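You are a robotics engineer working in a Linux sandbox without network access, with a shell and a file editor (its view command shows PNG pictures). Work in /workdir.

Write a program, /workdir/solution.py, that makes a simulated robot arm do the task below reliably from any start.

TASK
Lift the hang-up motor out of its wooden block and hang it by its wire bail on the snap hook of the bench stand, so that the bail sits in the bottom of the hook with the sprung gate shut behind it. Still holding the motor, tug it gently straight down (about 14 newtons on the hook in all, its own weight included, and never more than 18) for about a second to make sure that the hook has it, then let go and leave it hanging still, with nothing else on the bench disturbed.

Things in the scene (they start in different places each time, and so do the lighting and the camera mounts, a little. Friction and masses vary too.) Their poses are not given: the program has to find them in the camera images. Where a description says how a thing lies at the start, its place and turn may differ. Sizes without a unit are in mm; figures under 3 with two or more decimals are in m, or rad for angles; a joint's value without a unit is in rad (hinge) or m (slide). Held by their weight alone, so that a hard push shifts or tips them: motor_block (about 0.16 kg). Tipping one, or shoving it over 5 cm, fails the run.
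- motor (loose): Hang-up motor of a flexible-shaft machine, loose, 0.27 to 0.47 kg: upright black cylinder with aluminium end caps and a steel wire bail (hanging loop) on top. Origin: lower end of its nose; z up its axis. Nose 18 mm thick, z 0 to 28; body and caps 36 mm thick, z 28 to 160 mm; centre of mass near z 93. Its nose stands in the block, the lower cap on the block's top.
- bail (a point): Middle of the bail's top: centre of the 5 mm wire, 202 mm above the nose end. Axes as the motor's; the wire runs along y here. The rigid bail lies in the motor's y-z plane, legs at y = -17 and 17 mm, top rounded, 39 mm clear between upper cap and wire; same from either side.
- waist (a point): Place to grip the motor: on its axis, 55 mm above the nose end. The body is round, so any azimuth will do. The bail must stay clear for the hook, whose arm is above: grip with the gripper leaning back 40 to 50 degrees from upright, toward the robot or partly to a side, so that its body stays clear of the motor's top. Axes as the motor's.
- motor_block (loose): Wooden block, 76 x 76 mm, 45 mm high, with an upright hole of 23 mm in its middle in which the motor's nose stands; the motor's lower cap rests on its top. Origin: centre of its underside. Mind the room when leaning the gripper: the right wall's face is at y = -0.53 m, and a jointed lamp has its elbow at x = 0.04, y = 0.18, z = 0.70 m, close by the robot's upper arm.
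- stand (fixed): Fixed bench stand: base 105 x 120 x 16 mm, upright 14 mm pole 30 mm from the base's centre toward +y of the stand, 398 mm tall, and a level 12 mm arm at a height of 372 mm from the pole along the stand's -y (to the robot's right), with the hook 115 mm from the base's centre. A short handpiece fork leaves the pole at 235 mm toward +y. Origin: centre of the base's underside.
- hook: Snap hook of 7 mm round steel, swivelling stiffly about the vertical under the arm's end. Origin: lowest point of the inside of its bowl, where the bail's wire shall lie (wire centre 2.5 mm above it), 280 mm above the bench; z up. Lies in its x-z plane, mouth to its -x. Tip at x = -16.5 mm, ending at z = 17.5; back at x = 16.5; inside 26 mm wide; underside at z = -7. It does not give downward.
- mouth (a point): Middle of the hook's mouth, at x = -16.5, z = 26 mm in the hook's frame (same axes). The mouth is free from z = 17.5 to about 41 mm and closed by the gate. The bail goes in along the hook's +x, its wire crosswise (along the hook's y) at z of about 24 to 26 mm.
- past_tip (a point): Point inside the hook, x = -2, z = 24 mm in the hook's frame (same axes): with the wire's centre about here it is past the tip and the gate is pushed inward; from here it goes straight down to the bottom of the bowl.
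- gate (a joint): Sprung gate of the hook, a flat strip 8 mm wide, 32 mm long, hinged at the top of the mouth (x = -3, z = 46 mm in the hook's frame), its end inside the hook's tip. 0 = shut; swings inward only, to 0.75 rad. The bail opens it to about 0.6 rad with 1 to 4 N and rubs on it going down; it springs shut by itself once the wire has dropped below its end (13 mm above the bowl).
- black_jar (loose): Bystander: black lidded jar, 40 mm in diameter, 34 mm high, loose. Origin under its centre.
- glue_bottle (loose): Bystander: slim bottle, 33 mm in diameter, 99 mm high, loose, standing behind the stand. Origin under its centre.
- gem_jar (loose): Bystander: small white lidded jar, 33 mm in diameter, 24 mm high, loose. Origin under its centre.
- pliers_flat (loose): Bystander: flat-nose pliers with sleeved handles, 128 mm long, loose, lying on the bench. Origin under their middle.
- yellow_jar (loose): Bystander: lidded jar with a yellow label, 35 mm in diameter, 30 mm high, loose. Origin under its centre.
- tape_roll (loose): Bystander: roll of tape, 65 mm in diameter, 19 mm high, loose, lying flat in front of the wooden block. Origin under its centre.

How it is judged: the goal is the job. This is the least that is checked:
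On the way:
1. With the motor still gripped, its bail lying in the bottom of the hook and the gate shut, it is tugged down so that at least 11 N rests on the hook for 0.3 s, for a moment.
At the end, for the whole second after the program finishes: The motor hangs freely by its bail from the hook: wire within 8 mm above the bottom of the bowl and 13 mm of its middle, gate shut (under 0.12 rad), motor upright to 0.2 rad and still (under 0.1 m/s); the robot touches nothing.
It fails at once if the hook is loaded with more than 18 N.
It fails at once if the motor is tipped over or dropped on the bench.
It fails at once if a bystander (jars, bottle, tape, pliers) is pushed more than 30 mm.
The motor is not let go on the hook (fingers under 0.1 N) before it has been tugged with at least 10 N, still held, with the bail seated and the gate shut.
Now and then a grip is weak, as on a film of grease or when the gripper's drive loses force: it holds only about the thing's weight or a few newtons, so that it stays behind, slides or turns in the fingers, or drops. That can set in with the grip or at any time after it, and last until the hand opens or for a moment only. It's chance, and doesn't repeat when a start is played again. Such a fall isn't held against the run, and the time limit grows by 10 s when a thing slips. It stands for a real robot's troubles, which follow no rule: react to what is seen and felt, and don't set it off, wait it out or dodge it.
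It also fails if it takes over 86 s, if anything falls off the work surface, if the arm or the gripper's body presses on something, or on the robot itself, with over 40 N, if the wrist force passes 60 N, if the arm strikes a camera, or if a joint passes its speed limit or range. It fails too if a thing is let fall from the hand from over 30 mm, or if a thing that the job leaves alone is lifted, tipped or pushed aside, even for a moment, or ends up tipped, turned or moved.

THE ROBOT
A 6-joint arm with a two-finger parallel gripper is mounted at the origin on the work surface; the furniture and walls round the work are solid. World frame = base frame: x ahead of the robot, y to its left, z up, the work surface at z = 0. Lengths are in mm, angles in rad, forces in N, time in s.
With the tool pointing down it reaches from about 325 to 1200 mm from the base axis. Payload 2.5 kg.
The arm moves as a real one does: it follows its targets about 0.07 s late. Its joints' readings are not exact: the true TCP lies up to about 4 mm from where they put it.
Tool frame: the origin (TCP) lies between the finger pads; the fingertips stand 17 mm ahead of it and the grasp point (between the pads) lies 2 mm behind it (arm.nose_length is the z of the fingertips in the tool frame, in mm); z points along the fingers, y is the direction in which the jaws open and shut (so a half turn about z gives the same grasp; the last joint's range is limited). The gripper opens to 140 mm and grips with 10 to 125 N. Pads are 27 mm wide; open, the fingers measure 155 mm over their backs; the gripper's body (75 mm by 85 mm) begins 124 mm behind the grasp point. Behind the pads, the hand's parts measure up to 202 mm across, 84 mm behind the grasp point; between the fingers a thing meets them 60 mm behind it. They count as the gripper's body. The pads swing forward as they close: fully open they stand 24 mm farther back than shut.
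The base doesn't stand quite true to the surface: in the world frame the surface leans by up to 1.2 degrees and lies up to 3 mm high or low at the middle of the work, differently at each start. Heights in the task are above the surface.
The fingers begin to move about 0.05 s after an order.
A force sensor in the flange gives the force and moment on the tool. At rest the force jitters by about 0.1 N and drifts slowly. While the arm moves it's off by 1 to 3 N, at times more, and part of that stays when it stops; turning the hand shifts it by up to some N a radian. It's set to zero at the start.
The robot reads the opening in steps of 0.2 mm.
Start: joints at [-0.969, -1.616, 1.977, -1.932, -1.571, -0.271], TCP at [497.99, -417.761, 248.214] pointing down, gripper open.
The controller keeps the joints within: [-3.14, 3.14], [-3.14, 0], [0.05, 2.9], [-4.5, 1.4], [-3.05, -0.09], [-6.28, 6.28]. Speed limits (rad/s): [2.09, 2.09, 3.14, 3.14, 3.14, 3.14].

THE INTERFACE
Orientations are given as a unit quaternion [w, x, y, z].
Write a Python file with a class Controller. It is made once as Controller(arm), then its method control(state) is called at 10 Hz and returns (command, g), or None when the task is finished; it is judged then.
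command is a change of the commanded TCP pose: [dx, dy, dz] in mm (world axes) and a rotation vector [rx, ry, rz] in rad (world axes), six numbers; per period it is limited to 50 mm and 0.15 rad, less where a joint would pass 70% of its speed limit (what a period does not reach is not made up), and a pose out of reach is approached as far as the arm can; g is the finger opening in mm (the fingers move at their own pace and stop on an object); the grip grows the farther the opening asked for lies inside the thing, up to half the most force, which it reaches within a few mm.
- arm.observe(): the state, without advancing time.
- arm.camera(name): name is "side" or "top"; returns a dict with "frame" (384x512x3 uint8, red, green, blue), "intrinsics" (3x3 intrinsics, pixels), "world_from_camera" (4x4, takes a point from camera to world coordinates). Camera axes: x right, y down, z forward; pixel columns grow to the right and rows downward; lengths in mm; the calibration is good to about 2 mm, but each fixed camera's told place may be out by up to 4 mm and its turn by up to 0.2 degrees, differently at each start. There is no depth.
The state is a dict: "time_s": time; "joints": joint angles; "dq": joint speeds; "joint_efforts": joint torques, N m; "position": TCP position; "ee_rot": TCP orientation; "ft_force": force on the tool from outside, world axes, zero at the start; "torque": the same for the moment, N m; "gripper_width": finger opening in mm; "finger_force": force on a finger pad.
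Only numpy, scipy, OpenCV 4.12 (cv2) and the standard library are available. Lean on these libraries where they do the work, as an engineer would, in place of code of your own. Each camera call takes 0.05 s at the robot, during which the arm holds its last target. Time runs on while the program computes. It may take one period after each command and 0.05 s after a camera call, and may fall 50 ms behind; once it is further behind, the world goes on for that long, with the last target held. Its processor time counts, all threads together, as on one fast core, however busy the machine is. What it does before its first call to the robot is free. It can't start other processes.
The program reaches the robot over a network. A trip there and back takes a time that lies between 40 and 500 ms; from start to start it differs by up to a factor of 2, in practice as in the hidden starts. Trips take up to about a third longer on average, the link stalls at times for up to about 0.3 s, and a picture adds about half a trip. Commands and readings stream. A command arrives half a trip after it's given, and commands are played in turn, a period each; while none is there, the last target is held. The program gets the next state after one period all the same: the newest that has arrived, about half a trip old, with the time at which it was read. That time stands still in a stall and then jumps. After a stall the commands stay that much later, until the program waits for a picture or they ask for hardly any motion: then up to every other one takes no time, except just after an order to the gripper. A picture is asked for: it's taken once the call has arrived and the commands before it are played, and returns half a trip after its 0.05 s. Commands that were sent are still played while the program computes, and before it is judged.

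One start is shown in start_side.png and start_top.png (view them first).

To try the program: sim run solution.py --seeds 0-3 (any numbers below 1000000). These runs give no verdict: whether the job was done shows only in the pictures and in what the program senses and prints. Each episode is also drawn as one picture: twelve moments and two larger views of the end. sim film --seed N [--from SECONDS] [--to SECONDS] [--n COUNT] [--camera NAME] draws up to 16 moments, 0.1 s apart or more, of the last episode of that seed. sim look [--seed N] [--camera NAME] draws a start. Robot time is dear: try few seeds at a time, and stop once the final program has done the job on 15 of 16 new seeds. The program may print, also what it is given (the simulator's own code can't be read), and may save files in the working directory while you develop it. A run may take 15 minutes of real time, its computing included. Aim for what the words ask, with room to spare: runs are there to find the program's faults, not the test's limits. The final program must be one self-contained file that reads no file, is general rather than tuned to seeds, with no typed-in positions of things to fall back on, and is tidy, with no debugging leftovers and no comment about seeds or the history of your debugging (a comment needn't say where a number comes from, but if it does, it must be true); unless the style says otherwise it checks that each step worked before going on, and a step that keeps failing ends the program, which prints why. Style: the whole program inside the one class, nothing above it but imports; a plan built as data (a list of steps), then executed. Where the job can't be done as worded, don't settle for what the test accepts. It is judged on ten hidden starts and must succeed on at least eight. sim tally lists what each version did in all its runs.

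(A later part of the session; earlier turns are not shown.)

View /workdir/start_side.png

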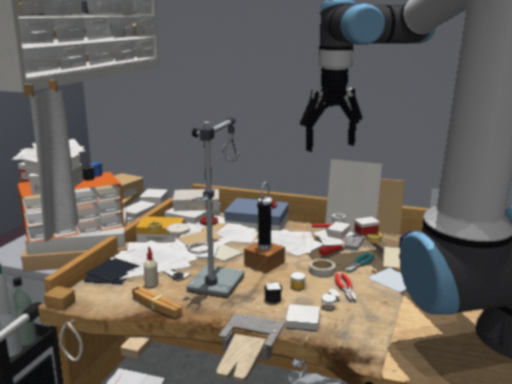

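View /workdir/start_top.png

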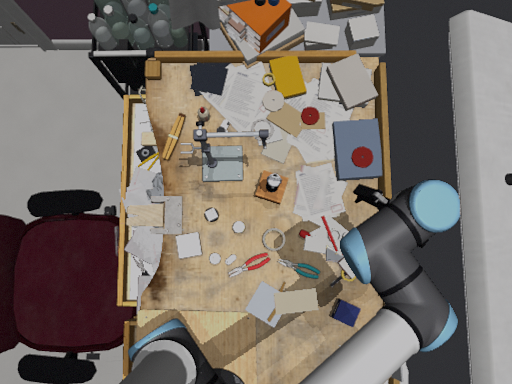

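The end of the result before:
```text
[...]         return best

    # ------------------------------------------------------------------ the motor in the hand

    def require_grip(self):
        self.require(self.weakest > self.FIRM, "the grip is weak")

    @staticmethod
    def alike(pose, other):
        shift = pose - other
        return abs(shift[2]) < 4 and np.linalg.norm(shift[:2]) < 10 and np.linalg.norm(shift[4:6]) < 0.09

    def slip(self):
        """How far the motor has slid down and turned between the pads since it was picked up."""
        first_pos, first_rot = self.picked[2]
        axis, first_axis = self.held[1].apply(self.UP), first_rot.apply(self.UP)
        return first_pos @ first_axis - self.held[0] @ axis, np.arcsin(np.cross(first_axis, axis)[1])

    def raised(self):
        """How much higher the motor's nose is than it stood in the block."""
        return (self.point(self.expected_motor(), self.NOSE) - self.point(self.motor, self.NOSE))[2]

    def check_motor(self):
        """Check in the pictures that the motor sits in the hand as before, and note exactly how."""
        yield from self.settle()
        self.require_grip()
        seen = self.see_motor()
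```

```bash
cd /workdir && wc -l solution.py && time sim run solution.py --seeds 100-103 2>&1 | tail -60
```

```text
861 solution.py
seed 100: ran (44.97 s, 6.38 s of it while the program computed)
  peaks (forces smoothed over 0.04 s; joint_speed as a share of its limit): {'wrist_N': 9.43, 'joint_speed': 0.36}
  printed:
    Tugged with 13.6 N on the hook.
    The motor hangs still on the hook.
seed 101: ran (46.32 s, 4.17 s of it while the program computed)
  peaks (forces smoothed over 0.04 s; joint_speed as a share of its limit): {'wrist_N': 9.97, 'joint_speed': 0.31}
  printed:
    Tugged with 13.0 N on the hook.
    The motor hangs still on the hook.
seed 102: ran (49.82 s, 5.68 s of it while the program computed)
  peaks (forces smoothed over 0.04 s; joint_speed as a share of its limit): {'wrist_N': 11.72, 'joint_speed': 0.33}
  printed:
    Tugged with 14.3 N on the hook.
    The motor hangs still on the hook.
seed 103: ran (50.33 s, 9.43 s of it while the program computed)
  peaks (forces smoothed over 0.04 s; joint_speed as a share of its limit): {'wrist_N': 10.7, 'joint_speed': 0.31}
  printed:
    Tugged with 13.1 N on the hook.
    The motor hangs still on the hook.
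seed 100 drawn, picture: /workdir/pics/film_56_100.png
seed 101 drawn, picture: /workdir/pics/film_56_101.png
seed 102 drawn, picture: /workdir/pics/film_56_102.png
seed 103 drawn, picture: /workdir/pics/film_56_103.png
4 run

real	4m6.634s
user	0m0.064s
sys	0m0.072s
```

View /workdir/pics/film_56_102.png

```bash
cd /workdir && sed -n 560,861p solution.py
```

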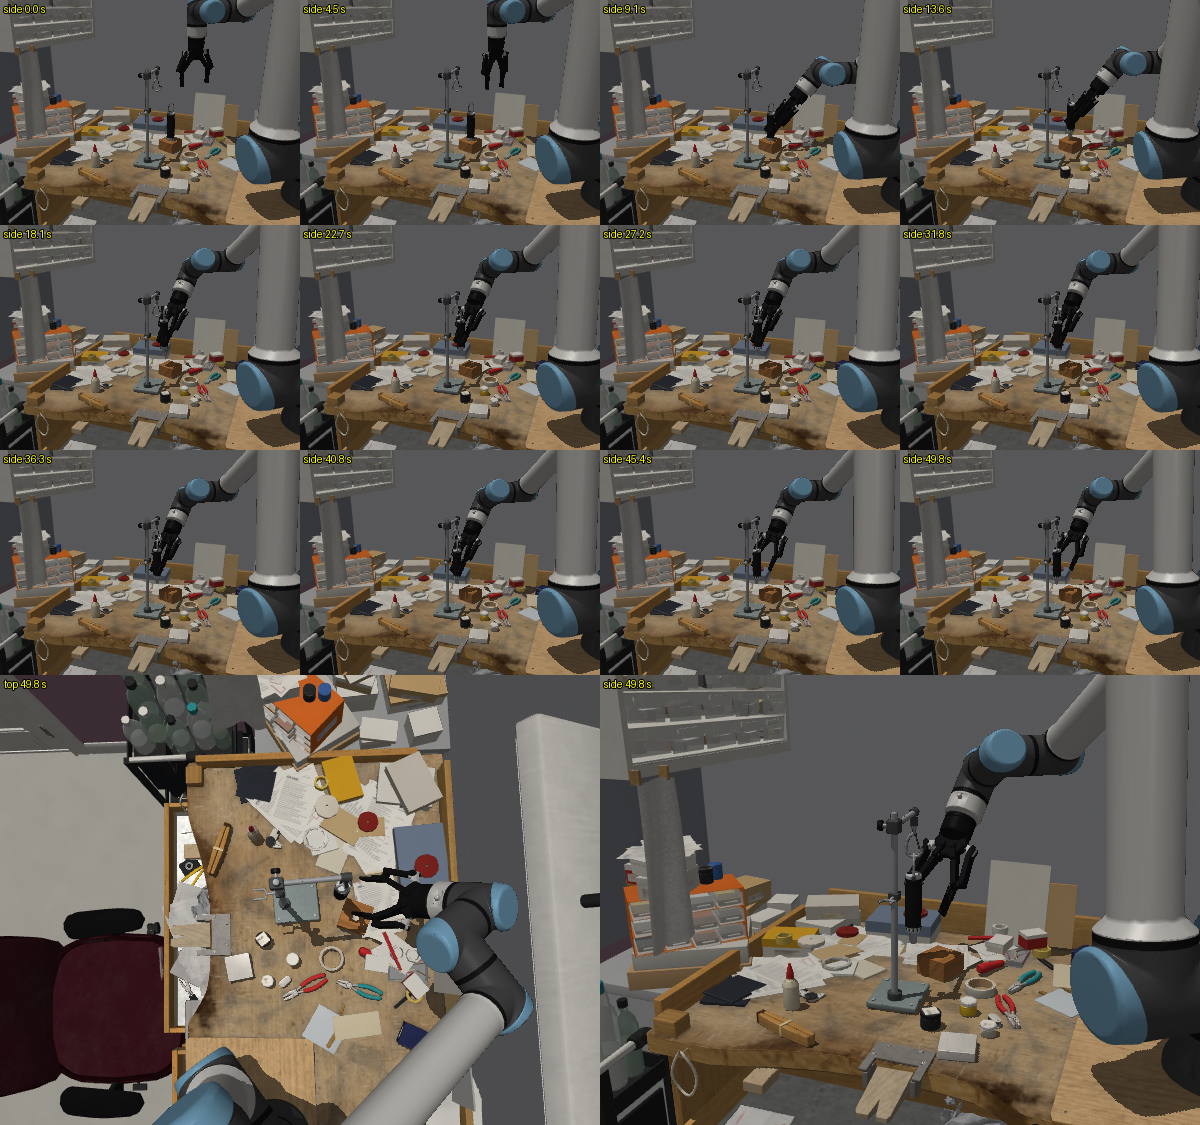

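```text
        seen = self.see_motor()
        self.require(self.alike(seen, self.expected_motor()), "the motor has moved in the fingers")
        self.remember(seen)

    def remember(self, motor):
        self.held = self.rot.inv().apply(motor[:3] - self.pos), self.rot.inv() * self.turn(motor)

    def pose_of(self, pos, rot):
        swing = Rot.align_vectors(rot.apply(self.UP), self.UP)[0]
        return np.r_[pos, (swing.inv() * rot).as_rotvec()[2], swing.as_rotvec()[:2], self.hook[6]]

    def expected_motor(self):
        return self.pose_of(self.pos + self.rot.apply(self.held[0]), self.rot * self.held[1])

    def see_motor(self):
        """The gripped motor's pose: where it is expected, or else slid or turned between the pads."""
        cams, pads = self.pictures(), self.rot.apply([0, 1, 0])

        def refined(guess):
            return self.fit(cams, self.motor_parts, guess, [6, 6, 10, 0.2, 0.02, 0.02, 0.3], (3, 2, 1), pads)

        pose, misfit = refined(self.expected_motor())
        if misfit > self.MISFIT / 2:
            fits = [(pose, misfit), *map(refined, self.slipped_poses(cams))]
            pose, misfit = refined(min(fits, key=lambda fit: fit[1])[0])
        self.require(misfit < self.MISFIT, "the motor is not to be seen in the hand")
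        return pose

    def slipped_poses(self, cams):
        """The two likeliest poses of the motor between the pads, going by its bright cap on its black body."""
        cap, rot = self.rot.apply(self.held[0]), self.rot * self.held[1]
        angles, slides = np.arange(-0.9, 0.91, 0.03), np.arange(-100, 31, 2.5)
        swings = Rot.from_rotvec(angles[:, None] * self.rot.apply([0, 1, 0]))
        axes = swings.apply(rot.apply(self.UP))[:, None]
        caps = self.pos + swings.apply(cap)[:, None] + slides[:, None] * axes
        tone = {name: cv2.GaussianBlur(np.log(cam["frame"].min(2) + np.float32(20)), (0, 0), 1.5)
                for name, cam in cams.items()}

        def sample(name, z):
            return map_coordinates(tone[name], self.project(cams[name], caps + z * axes).T[::-1], order=1,
                                   mode="nearest").T

        body = [sample("side", z) for z in range(-20, -110, -12)]
        score = 2 * sample("side", -2) + sample("side", -135) + sample("top", 0) - 2 * np.mean(body, 0) - 2 * body[0]
        score -= np.abs(angles)[:, None]
        poses = []
        for _ in range(2):
            i, j = np.unravel_index(score.argmax(), score.shape)
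            score[np.linalg.norm(caps - caps[i, j], axis=2) < 15] = -np.inf
            poses.append(self.pose_of(caps[i, j], swings[i] * rot))
        return poses

    def in_hook(self, point):
        return self.turn(self.hook).inv().apply(point - self.hook[:3])

    def wire_offset(self, rot):
        return rot.apply(self.held[0] + self.held[1].apply(self.WIRE))

    def wire_place(self):
        """Where the bail's wire is in the hook's frame, going by the arm's readings."""
        return self.in_hook(self.state["position"] + self.wire_offset(self.rot))

    def tcp_for(self, place, rot):
        """The TCP position that puts the bail's wire at a place in the hook's frame."""
        return self.point(self.hook, place) - self.wire_offset(rot)

    # ------------------------------------------------------------------ vision
    # A pose is (x, y, z, yaw, tilt about x, tilt about y, gap); gap is how far the two
    # cameras disagree along x. The hook's pose has the stand's yaw as an eighth number.
    # A part is (end, end, radius, material, whether its ends are round).

    @staticmethod
    def wire(points, radius, material):
        return [(a, b, radius, material, True) for a, b in zip(points[:-1], points[1:])]

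    def motor_parts(self, pose):
        """The motor as it looks, with the origin in the middle of its upper cap's top."""
        bow = [(0, 17.2 * np.cos(a), 21 + 21 * np.sin(a)) for a in np.linspace(0, np.pi, 7)]
        return self.wire([(0, 17.2, -4), *bow, (0, -17.2, -4)], 2.5, "steel") + [
            ((9, 0, -2), (9, 0, 3), 5.5, "black", False),
            ((0, 0, -5), (0, 0, -1), 17, "lid", False),
            ((0, 0, -11.5), (0, 0, -5), 18.2, "cap", False),
            ((0, 0, -119.5), (0, 0, -11.5), 16.5, "black", False),
            ((0, 0, -132), (0, 0, -119.5), 18, "cap", False),
        ]

    def hook_parts(self, pose):
        """The hook with its gate, its swivel and the end of the stand's arm."""
        bowl = [(16.8 * np.cos(a), 0, 13 + 16.8 * np.sin(a)) for a in np.linspace(np.pi, 2 * np.pi, 7)]
        arm = np.array([np.sin(pose[3] - pose[7]), np.cos(pose[3] - pose[7]), 0])
        top = 92 * self.UP
        hook = self.wire([(-16.5, 0, 14), *bowl, (16.8, 0, 25), (1, 0, 50), (0, 0, 64)], 3.0, "steel")
        gate = [((-3.8, y, 46), (-12.2, y, 16.4), 1.7, "gate", True) for y in (-2.5, 0, 2.5)]
        return hook + gate + [
            ((0, 0, 63.8), (0, 0, 82.5), 7.9, "dark", False),
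            ((0, 0, 82.5), top, 3.5, "dark", False),
            (top - 10.8 * arm, top + 10.8 * arm, 8.5, "dark", False),
            (top, top + 100 * arm, 6, "steel", False),
        ]

    def pictures(self):
        cams = {name: self.arm.camera(name) for name in ("side", "top")}
        self.state = self.arm.observe()
        return cams

    @staticmethod
    def turn(pose):
        return Rot.from_rotvec([pose[4], pose[5], 0]) * Rot.from_rotvec([0, 0, pose[3]])

    def point(self, pose, local):
        return pose[:3] + self.turn(pose).apply(local)

    @staticmethod
    def project(cam, points):
        frame = cam["world_from_camera"]
        q = (points - frame[:3, 3]) @ frame[:3, :3] @ cam["intrinsics"].T
        return q[..., :2] / q[..., 2:]

    def ends(self, model, pose, name):
        """World positions of the ends of a model's parts, as the named camera has them."""
        ends = np.array([part[:2] for part in model(pose)], float) @ self.turn(pose).as_matrix().T + pose[:3]
        ends[..., 0] += pose[6] * self.GAP_SHARE[name]
        return ends

    def search(self, cams, contrasts, yaws, gaps):
        """The x, y, yaw and gap at which the pictures best show the given contrasts.

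        A contrast (a, b, kind) says that point b is brighter (kind 0) or more orange (kind 1) than point a.
        """
        corner, pitch, size = np.array([350.0, -480.0, 0.0]), 4.0, (150, 170)
        scores = np.zeros((len(yaws), len(gaps), *size[::-1]), np.float32)
        for name, cam in cams.items():
            r, g, b = np.log(cam["frame"] + 20.0).astype(np.float32).transpose(2, 0, 1)
            orange = np.exp(-((r - g - 0.4) / 0.13) ** 2 - ((g - b - 0.42) / 0.25) ** 2)
            tones = [cv2.GaussianBlur(2 * tone, (0, 0), 1.2) for tone in (np.maximum(r, g), orange)]
            matrix = cam["intrinsics"] @ np.linalg.inv(cam["world_from_camera"])[:3]

            def sample(offset, kind):
                plane = np.column_stack([pitch * matrix[:, :2], matrix @ np.r_[corner + offset, 1]])
                return cv2.warpPerspective(tones[kind], plane, size, borderMode=cv2.BORDER_REPLICATE,
                                           flags=cv2.INTER_LINEAR | cv2.WARP_INVERSE_MAP)

            for score, yaw in zip(scores, yaws):
                turn = Rot.from_rotvec(yaw * self.UP).as_matrix()
                shown = np.mean([np.tanh(sample(turn @ b, kind) - sample(turn @ a, kind))
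                                 for a, b, kind in contrasts[name]], axis=0)
                shown = cv2.GaussianBlur(cv2.dilate(shown, np.ones((3, 3))), (0, 0), 1)
                score += [np.roll(shown, -round(self.GAP_SHARE[name] * gap / pitch), axis=1) for gap in gaps]
        i, j, row, column = np.unravel_index(scores.argmax(), scores.shape)
        return corner[0] + pitch * column, corner[1] + pitch * row, yaws[i], gaps[j]

    def search_motor(self, cams):
        """A black bar with a bright cap, standing on an orange block."""
        ring = [np.array([np.cos(a), np.sin(a), 0]) for a in np.arange(8) * np.pi / 4]
        cap = 177 * self.UP
        side = [((0, 0, z), (x, 0, z), 0) for z in (75, 100, 125, 150) for x in (-27, 27)]
        side += [((0, 0, 150), cap, 0)] * 3 + [((0, 0, 80), (0, 0, 25), 0)]
        side += [((0, 0, 100), 30 * q + 40 * self.UP, 1) for q in ring[:5]]
        top = [(cap + 26 * q, cap, 0) for q in ring] + [(cap, 30 * q + 45 * self.UP, 1) for q in ring]
        return self.search(cams, {"side": side, "top": top}, [0.0], [self.hook[6]])

    def search_stand(self, cams):
        """A bright arm between a dark sleeve (over the hook, the origin here) and a dark clamp with a knob."""
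        sleeve, clamp, knob, pole_top = (0, 0, 372), (0, 145, 370), (36, 145, 372), (0, 145, 400)
        top = [(sleeve, q) for q in ((18, 0, 372), (0, -20, 372), (-18, 15, 372), (0, 25, 372), (0, 40, 372))]
        top += [((0, 130, 385), (0, 115, 372)), ((-10, 145, 385), pole_top), ((0, 156, 385), pole_top),
                (knob, (36, 167, 372)), (knob, (36, 123, 372)), ((0, 145, 235), (0, 100, 372))]
        side = [(clamp, q) for q in (pole_top, (22, 145, 345), (-22, 145, 345))]
        side += [((0, 0, 352), (x, 0, 345)) for x in (-18, 18)] + [(knob, (36, 145, z)) for z in (350, 395)]
        contrasts = {"side": [(*pair, 0) for pair in side], "top": [(*pair, 0) for pair in top]}
        return self.search(cams, contrasts, np.arange(-0.6, 0.61, 0.06), [0, -8, 8, -16, 16])

    def view(self, name, cam, model, poses, margin):
        """The patch of a picture round a model, the model drawn at each pose, and a guess at what is behind it."""
        spots = np.concatenate([self.project(cam, self.ends(model, p, name)).reshape(-1, 2) for p in poses])
        size = np.array(cam["frame"].shape[1::-1])
        low = np.clip(spots.min(0) - 15, 0, size - 8).astype(int)
        high = np.clip(spots.max(0) + 16, low + 8, size).astype(int)
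        u, v = np.meshgrid(*[(np.arange(a * self.SUB, b * self.SUB) + 0.5) / self.SUB - 0.5
                             for a, b in zip(low, high)])
        rays = np.dstack([u, v, np.ones_like(u)]) @ (
            cam["world_from_camera"][:3, :3] @ np.linalg.inv(cam["intrinsics"])).T
        patch = np.ascontiguousarray(cam["frame"][low[1]:high[1], low[0]:high[0]])
        image = patch @ self.CHANNELS.T
        view = {"name": name, "cam": cam, "low": low, "rays": rays / np.linalg.norm(rays, axis=2, keepdims=True)}
        view["drawn"] = [self.draw(view, model, p) for p in poses]
        cover = np.max([self.cover(layers) for layers in view["drawn"]], axis=0)
        hole = cv2.dilate((cover > 0.1).astype(np.uint8),
                          cv2.getStructuringElement(cv2.MORPH_ELLIPSE, (2 * margin + 1,) * 2))
        behind = cv2.inpaint(patch, hole, 2, cv2.INPAINT_NS) @ self.CHANNELS.T
        # Pixels next to clutter count for less, since the guess behind them is poor.
        known = np.repeat(1 - hole[..., None], 3, axis=2).astype(np.float32)
        count, total, squares = (cv2.GaussianBlur(known * image**n, (0, 0), 2.5) + 1e-6 for n in range(3))
        clutter = np.maximum(squares / count - (total / count) ** 2, 0)
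        weight = (self.NOISE[name] ** 2 + 0.5 * clutter * (1 - cover[..., None]) ** 2) ** -0.5
        used = hole > 0
        view.update(used=used, image=image[used], behind=behind[used], weight=weight[used])
        return view

    def draw(self, view, model, pose):
        """Ray-cast a model into layers, one per material and shading term, whose weighted sum is its picture."""
        cam, parts, ends = view["cam"], model(pose), self.ends(model, pose, view["name"])
        spots = (self.project(cam, ends) - view["low"] + 0.5) * self.SUB
        shape = view["rays"].shape[:2]
        depth, normal, label = np.full(shape, np.inf), np.zeros((*shape, 3)), np.full(shape, -1)
        materials = sorted({part[3] for part in parts})
        for (_, _, radius, material, rounded), (a, b), spot in zip(
                parts, ends - cam["world_from_camera"][:3, 3], spots):
            pad = 1.2 * radius * self.SUB * cam["intrinsics"][0, 0] / np.linalg.norm(a) + 1
            low, high = np.maximum([spot.min(0) - pad, spot.max(0) + pad + 1], 0).astype(int)
            box = np.s_[low[1]:high[1], low[0]:high[0]]
            rays, length = view["rays"][box], np.linalg.norm(b - a)
            axis = (b - a) / length
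            along, toward, start = rays @ axis + 1e-12, rays @ a, a @ axis
            across = 1 - along**2 + 1e-12
            if rounded:
                s = np.clip((toward * along - start) / across, 0, length)
                middle = toward + s * along
                inside = radius**2 - (a @ a + 2 * s * start + s * s - middle**2)
                distance, hit = middle - np.sqrt(np.abs(inside)), inside > 0
                on_end = np.zeros_like(hit)
            else:
                middle = (toward - along * start) / across
                inside = middle**2 - (a @ a - start**2 - radius**2) / across
                half, faces = np.sqrt(np.abs(inside)), (start / along, (start + length) / along)
                distance = np.maximum(middle - half, np.minimum(*faces))
                hit = (inside > 0) & (distance < np.minimum(middle + half, np.maximum(*faces)))
                on_end = distance > middle - half
            hit &= distance < depth[box]
            outward = distance[hit, None] * rays[hit] - a
            outward -= np.clip(outward @ axis, 0, length)[:, None] * axis
            outward /= np.linalg.norm(outward, axis=1, keepdims=True) + 1e-9
            outward[on_end[hit]] = -np.sign(start) * axis
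            depth[box][hit], normal[box][hit], label[box][hit] = distance[hit], outward, materials.index(material)
        rows, columns = np.nonzero(label >= 0)
        x, y, z = (normal[rows, columns] @ cam["world_from_camera"][:3, :3] + [0, 0, 0.7]).T
        terms = np.stack([np.ones_like(x), x, y, z, x * y, x * x - y * y, x * z, y * z], 1) * self.SHADING
        height, width, count = shape[0] // self.SUB, shape[1] // self.SUB, len(self.SHADING)
        cell = (rows // self.SUB * width + columns // self.SUB) * len(materials) + label[rows, columns]
        layers = np.bincount((cell[:, None] * count + np.arange(count)).ravel(), terms.ravel() / self.SUB**2,
                             height * width * len(materials) * count)
        return cv2.GaussianBlur(layers.reshape(height, width, -1).astype(np.float32), (5, 5), self.BLUR[view["name"]])

    def cover(self, layers):
        return layers[..., ::len(self.SHADING)].sum(-1) / self.SHADING[0]

    def residual(self, view, layers, soft=2.0):
        """Robust difference between a picture and the drawn model, which is grey and lit as fits best."""
        layers = layers[view["used"]]
        error = (view["image"] - (1 - self.cover(layers))[:, None] * view["behind"]) * view["weight"]
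        design, wanted = layers * view["weight"][:, :1], error[:, 0].copy()
        trust = np.ones(len(wanted), np.float32)
        for _ in range(2):
            trusted = design.T * trust
            light = np.linalg.solve(trusted @ design + 3 * np.eye(len(trusted)), trusted @ wanted)
            error[:, 0] = wanted - design @ light
            trust = (1 + (error[:, 0] / soft) ** 2) ** -0.5
        return (error / (1 + (error / soft) ** 2) ** 0.25).ravel()

    @staticmethod
    def shifted(layers, pixels):
        taps = np.arange(-8, 9) + pixels[:, None]
        kernels = np.sinc(taps) * np.sinc(np.clip(taps / 3, -1, 1))
        kernels = (kernels / (kernels.sum(1, keepdims=True) + 1e-9)).astype(np.float32)
        return cv2.sepFilter2D(layers, -1, *kernels, borderType=cv2.BORDER_CONSTANT)

    def fit(self, cams, model, guess, spread, margins, pads=(0, 0, 0)):
        """Refine a pose against both pictures, in one pass per margin (px). Returns the pose and its misfit.

        `spread` is how far each number may be from the guess; the model's z axis is kept square to `pads`.
        """
        pose, unit = np.array(guess, float), np.eye(len(guess))
        scale = np.array([1, 1, 1, 0.08, 0.012, 0.012, 1.5, 0.015])[:len(pose)]
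        shifts, angles = [0, 1, 2, 6], [3, 4, 5, 7][:len(pose) - 4]
        for margin in margins:
            views = [self.view(name, cam, model, [pose], margin) for name, cam in cams.items()]
            for view in views:
                view["slopes"] = np.stack([
                    (self.draw(view, model, pose + step) - self.draw(view, model, pose - step)) / (2 * step.sum())
                    for step in 2 * (unit * scale)[angles]], -1)
                centres = [self.ends(model, p, view["name"]).mean((0, 1)) for p in (pose, *(pose + unit[shifts]))]
                spots = self.project(view["cam"], np.array(centres))
                view["flow"] = spots[1:] - spots[0]

            def errors(change):
                found = [2 * (pose + change - guess) / spread, [1000 * self.turn(pose + change).apply(self.UP) @ pads]]
                for view in views:
                    layers = view["drawn"][0] + view["slopes"] @ change[angles].astype(np.float32)
                    found.append(self.residual(view, self.shifted(layers, change[shifts] @ view["flow"]), 2.0 * margin))
                return np.concatenate(found)

            result = least_squares(errors, 0 * pose, lambda change: approx_fprime(change, errors, 0.1 * scale),
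                                   x_scale=4 * scale, max_nfev=6, ftol=2e-3)
            pose = pose + result.x
        return pose, 3 * np.mean(result.fun**2)

    def best_yaw(self, cams, pose):
        """The motor's pose with whichever turn about its axis matches the pictures best."""
        poses = [np.r_[pose[:3], yaw, pose[4:]] for yaw in np.arange(-12, 12) * np.pi / 12]
        views = [self.view(name, cam, self.motor_parts, poses, 1) for name, cam in cams.items()]
        costs = np.sum([[np.sum(self.residual(v, layers) ** 2) for layers in v["drawn"]] for v in views], axis=0)
        return poses[costs.argmin()]
```

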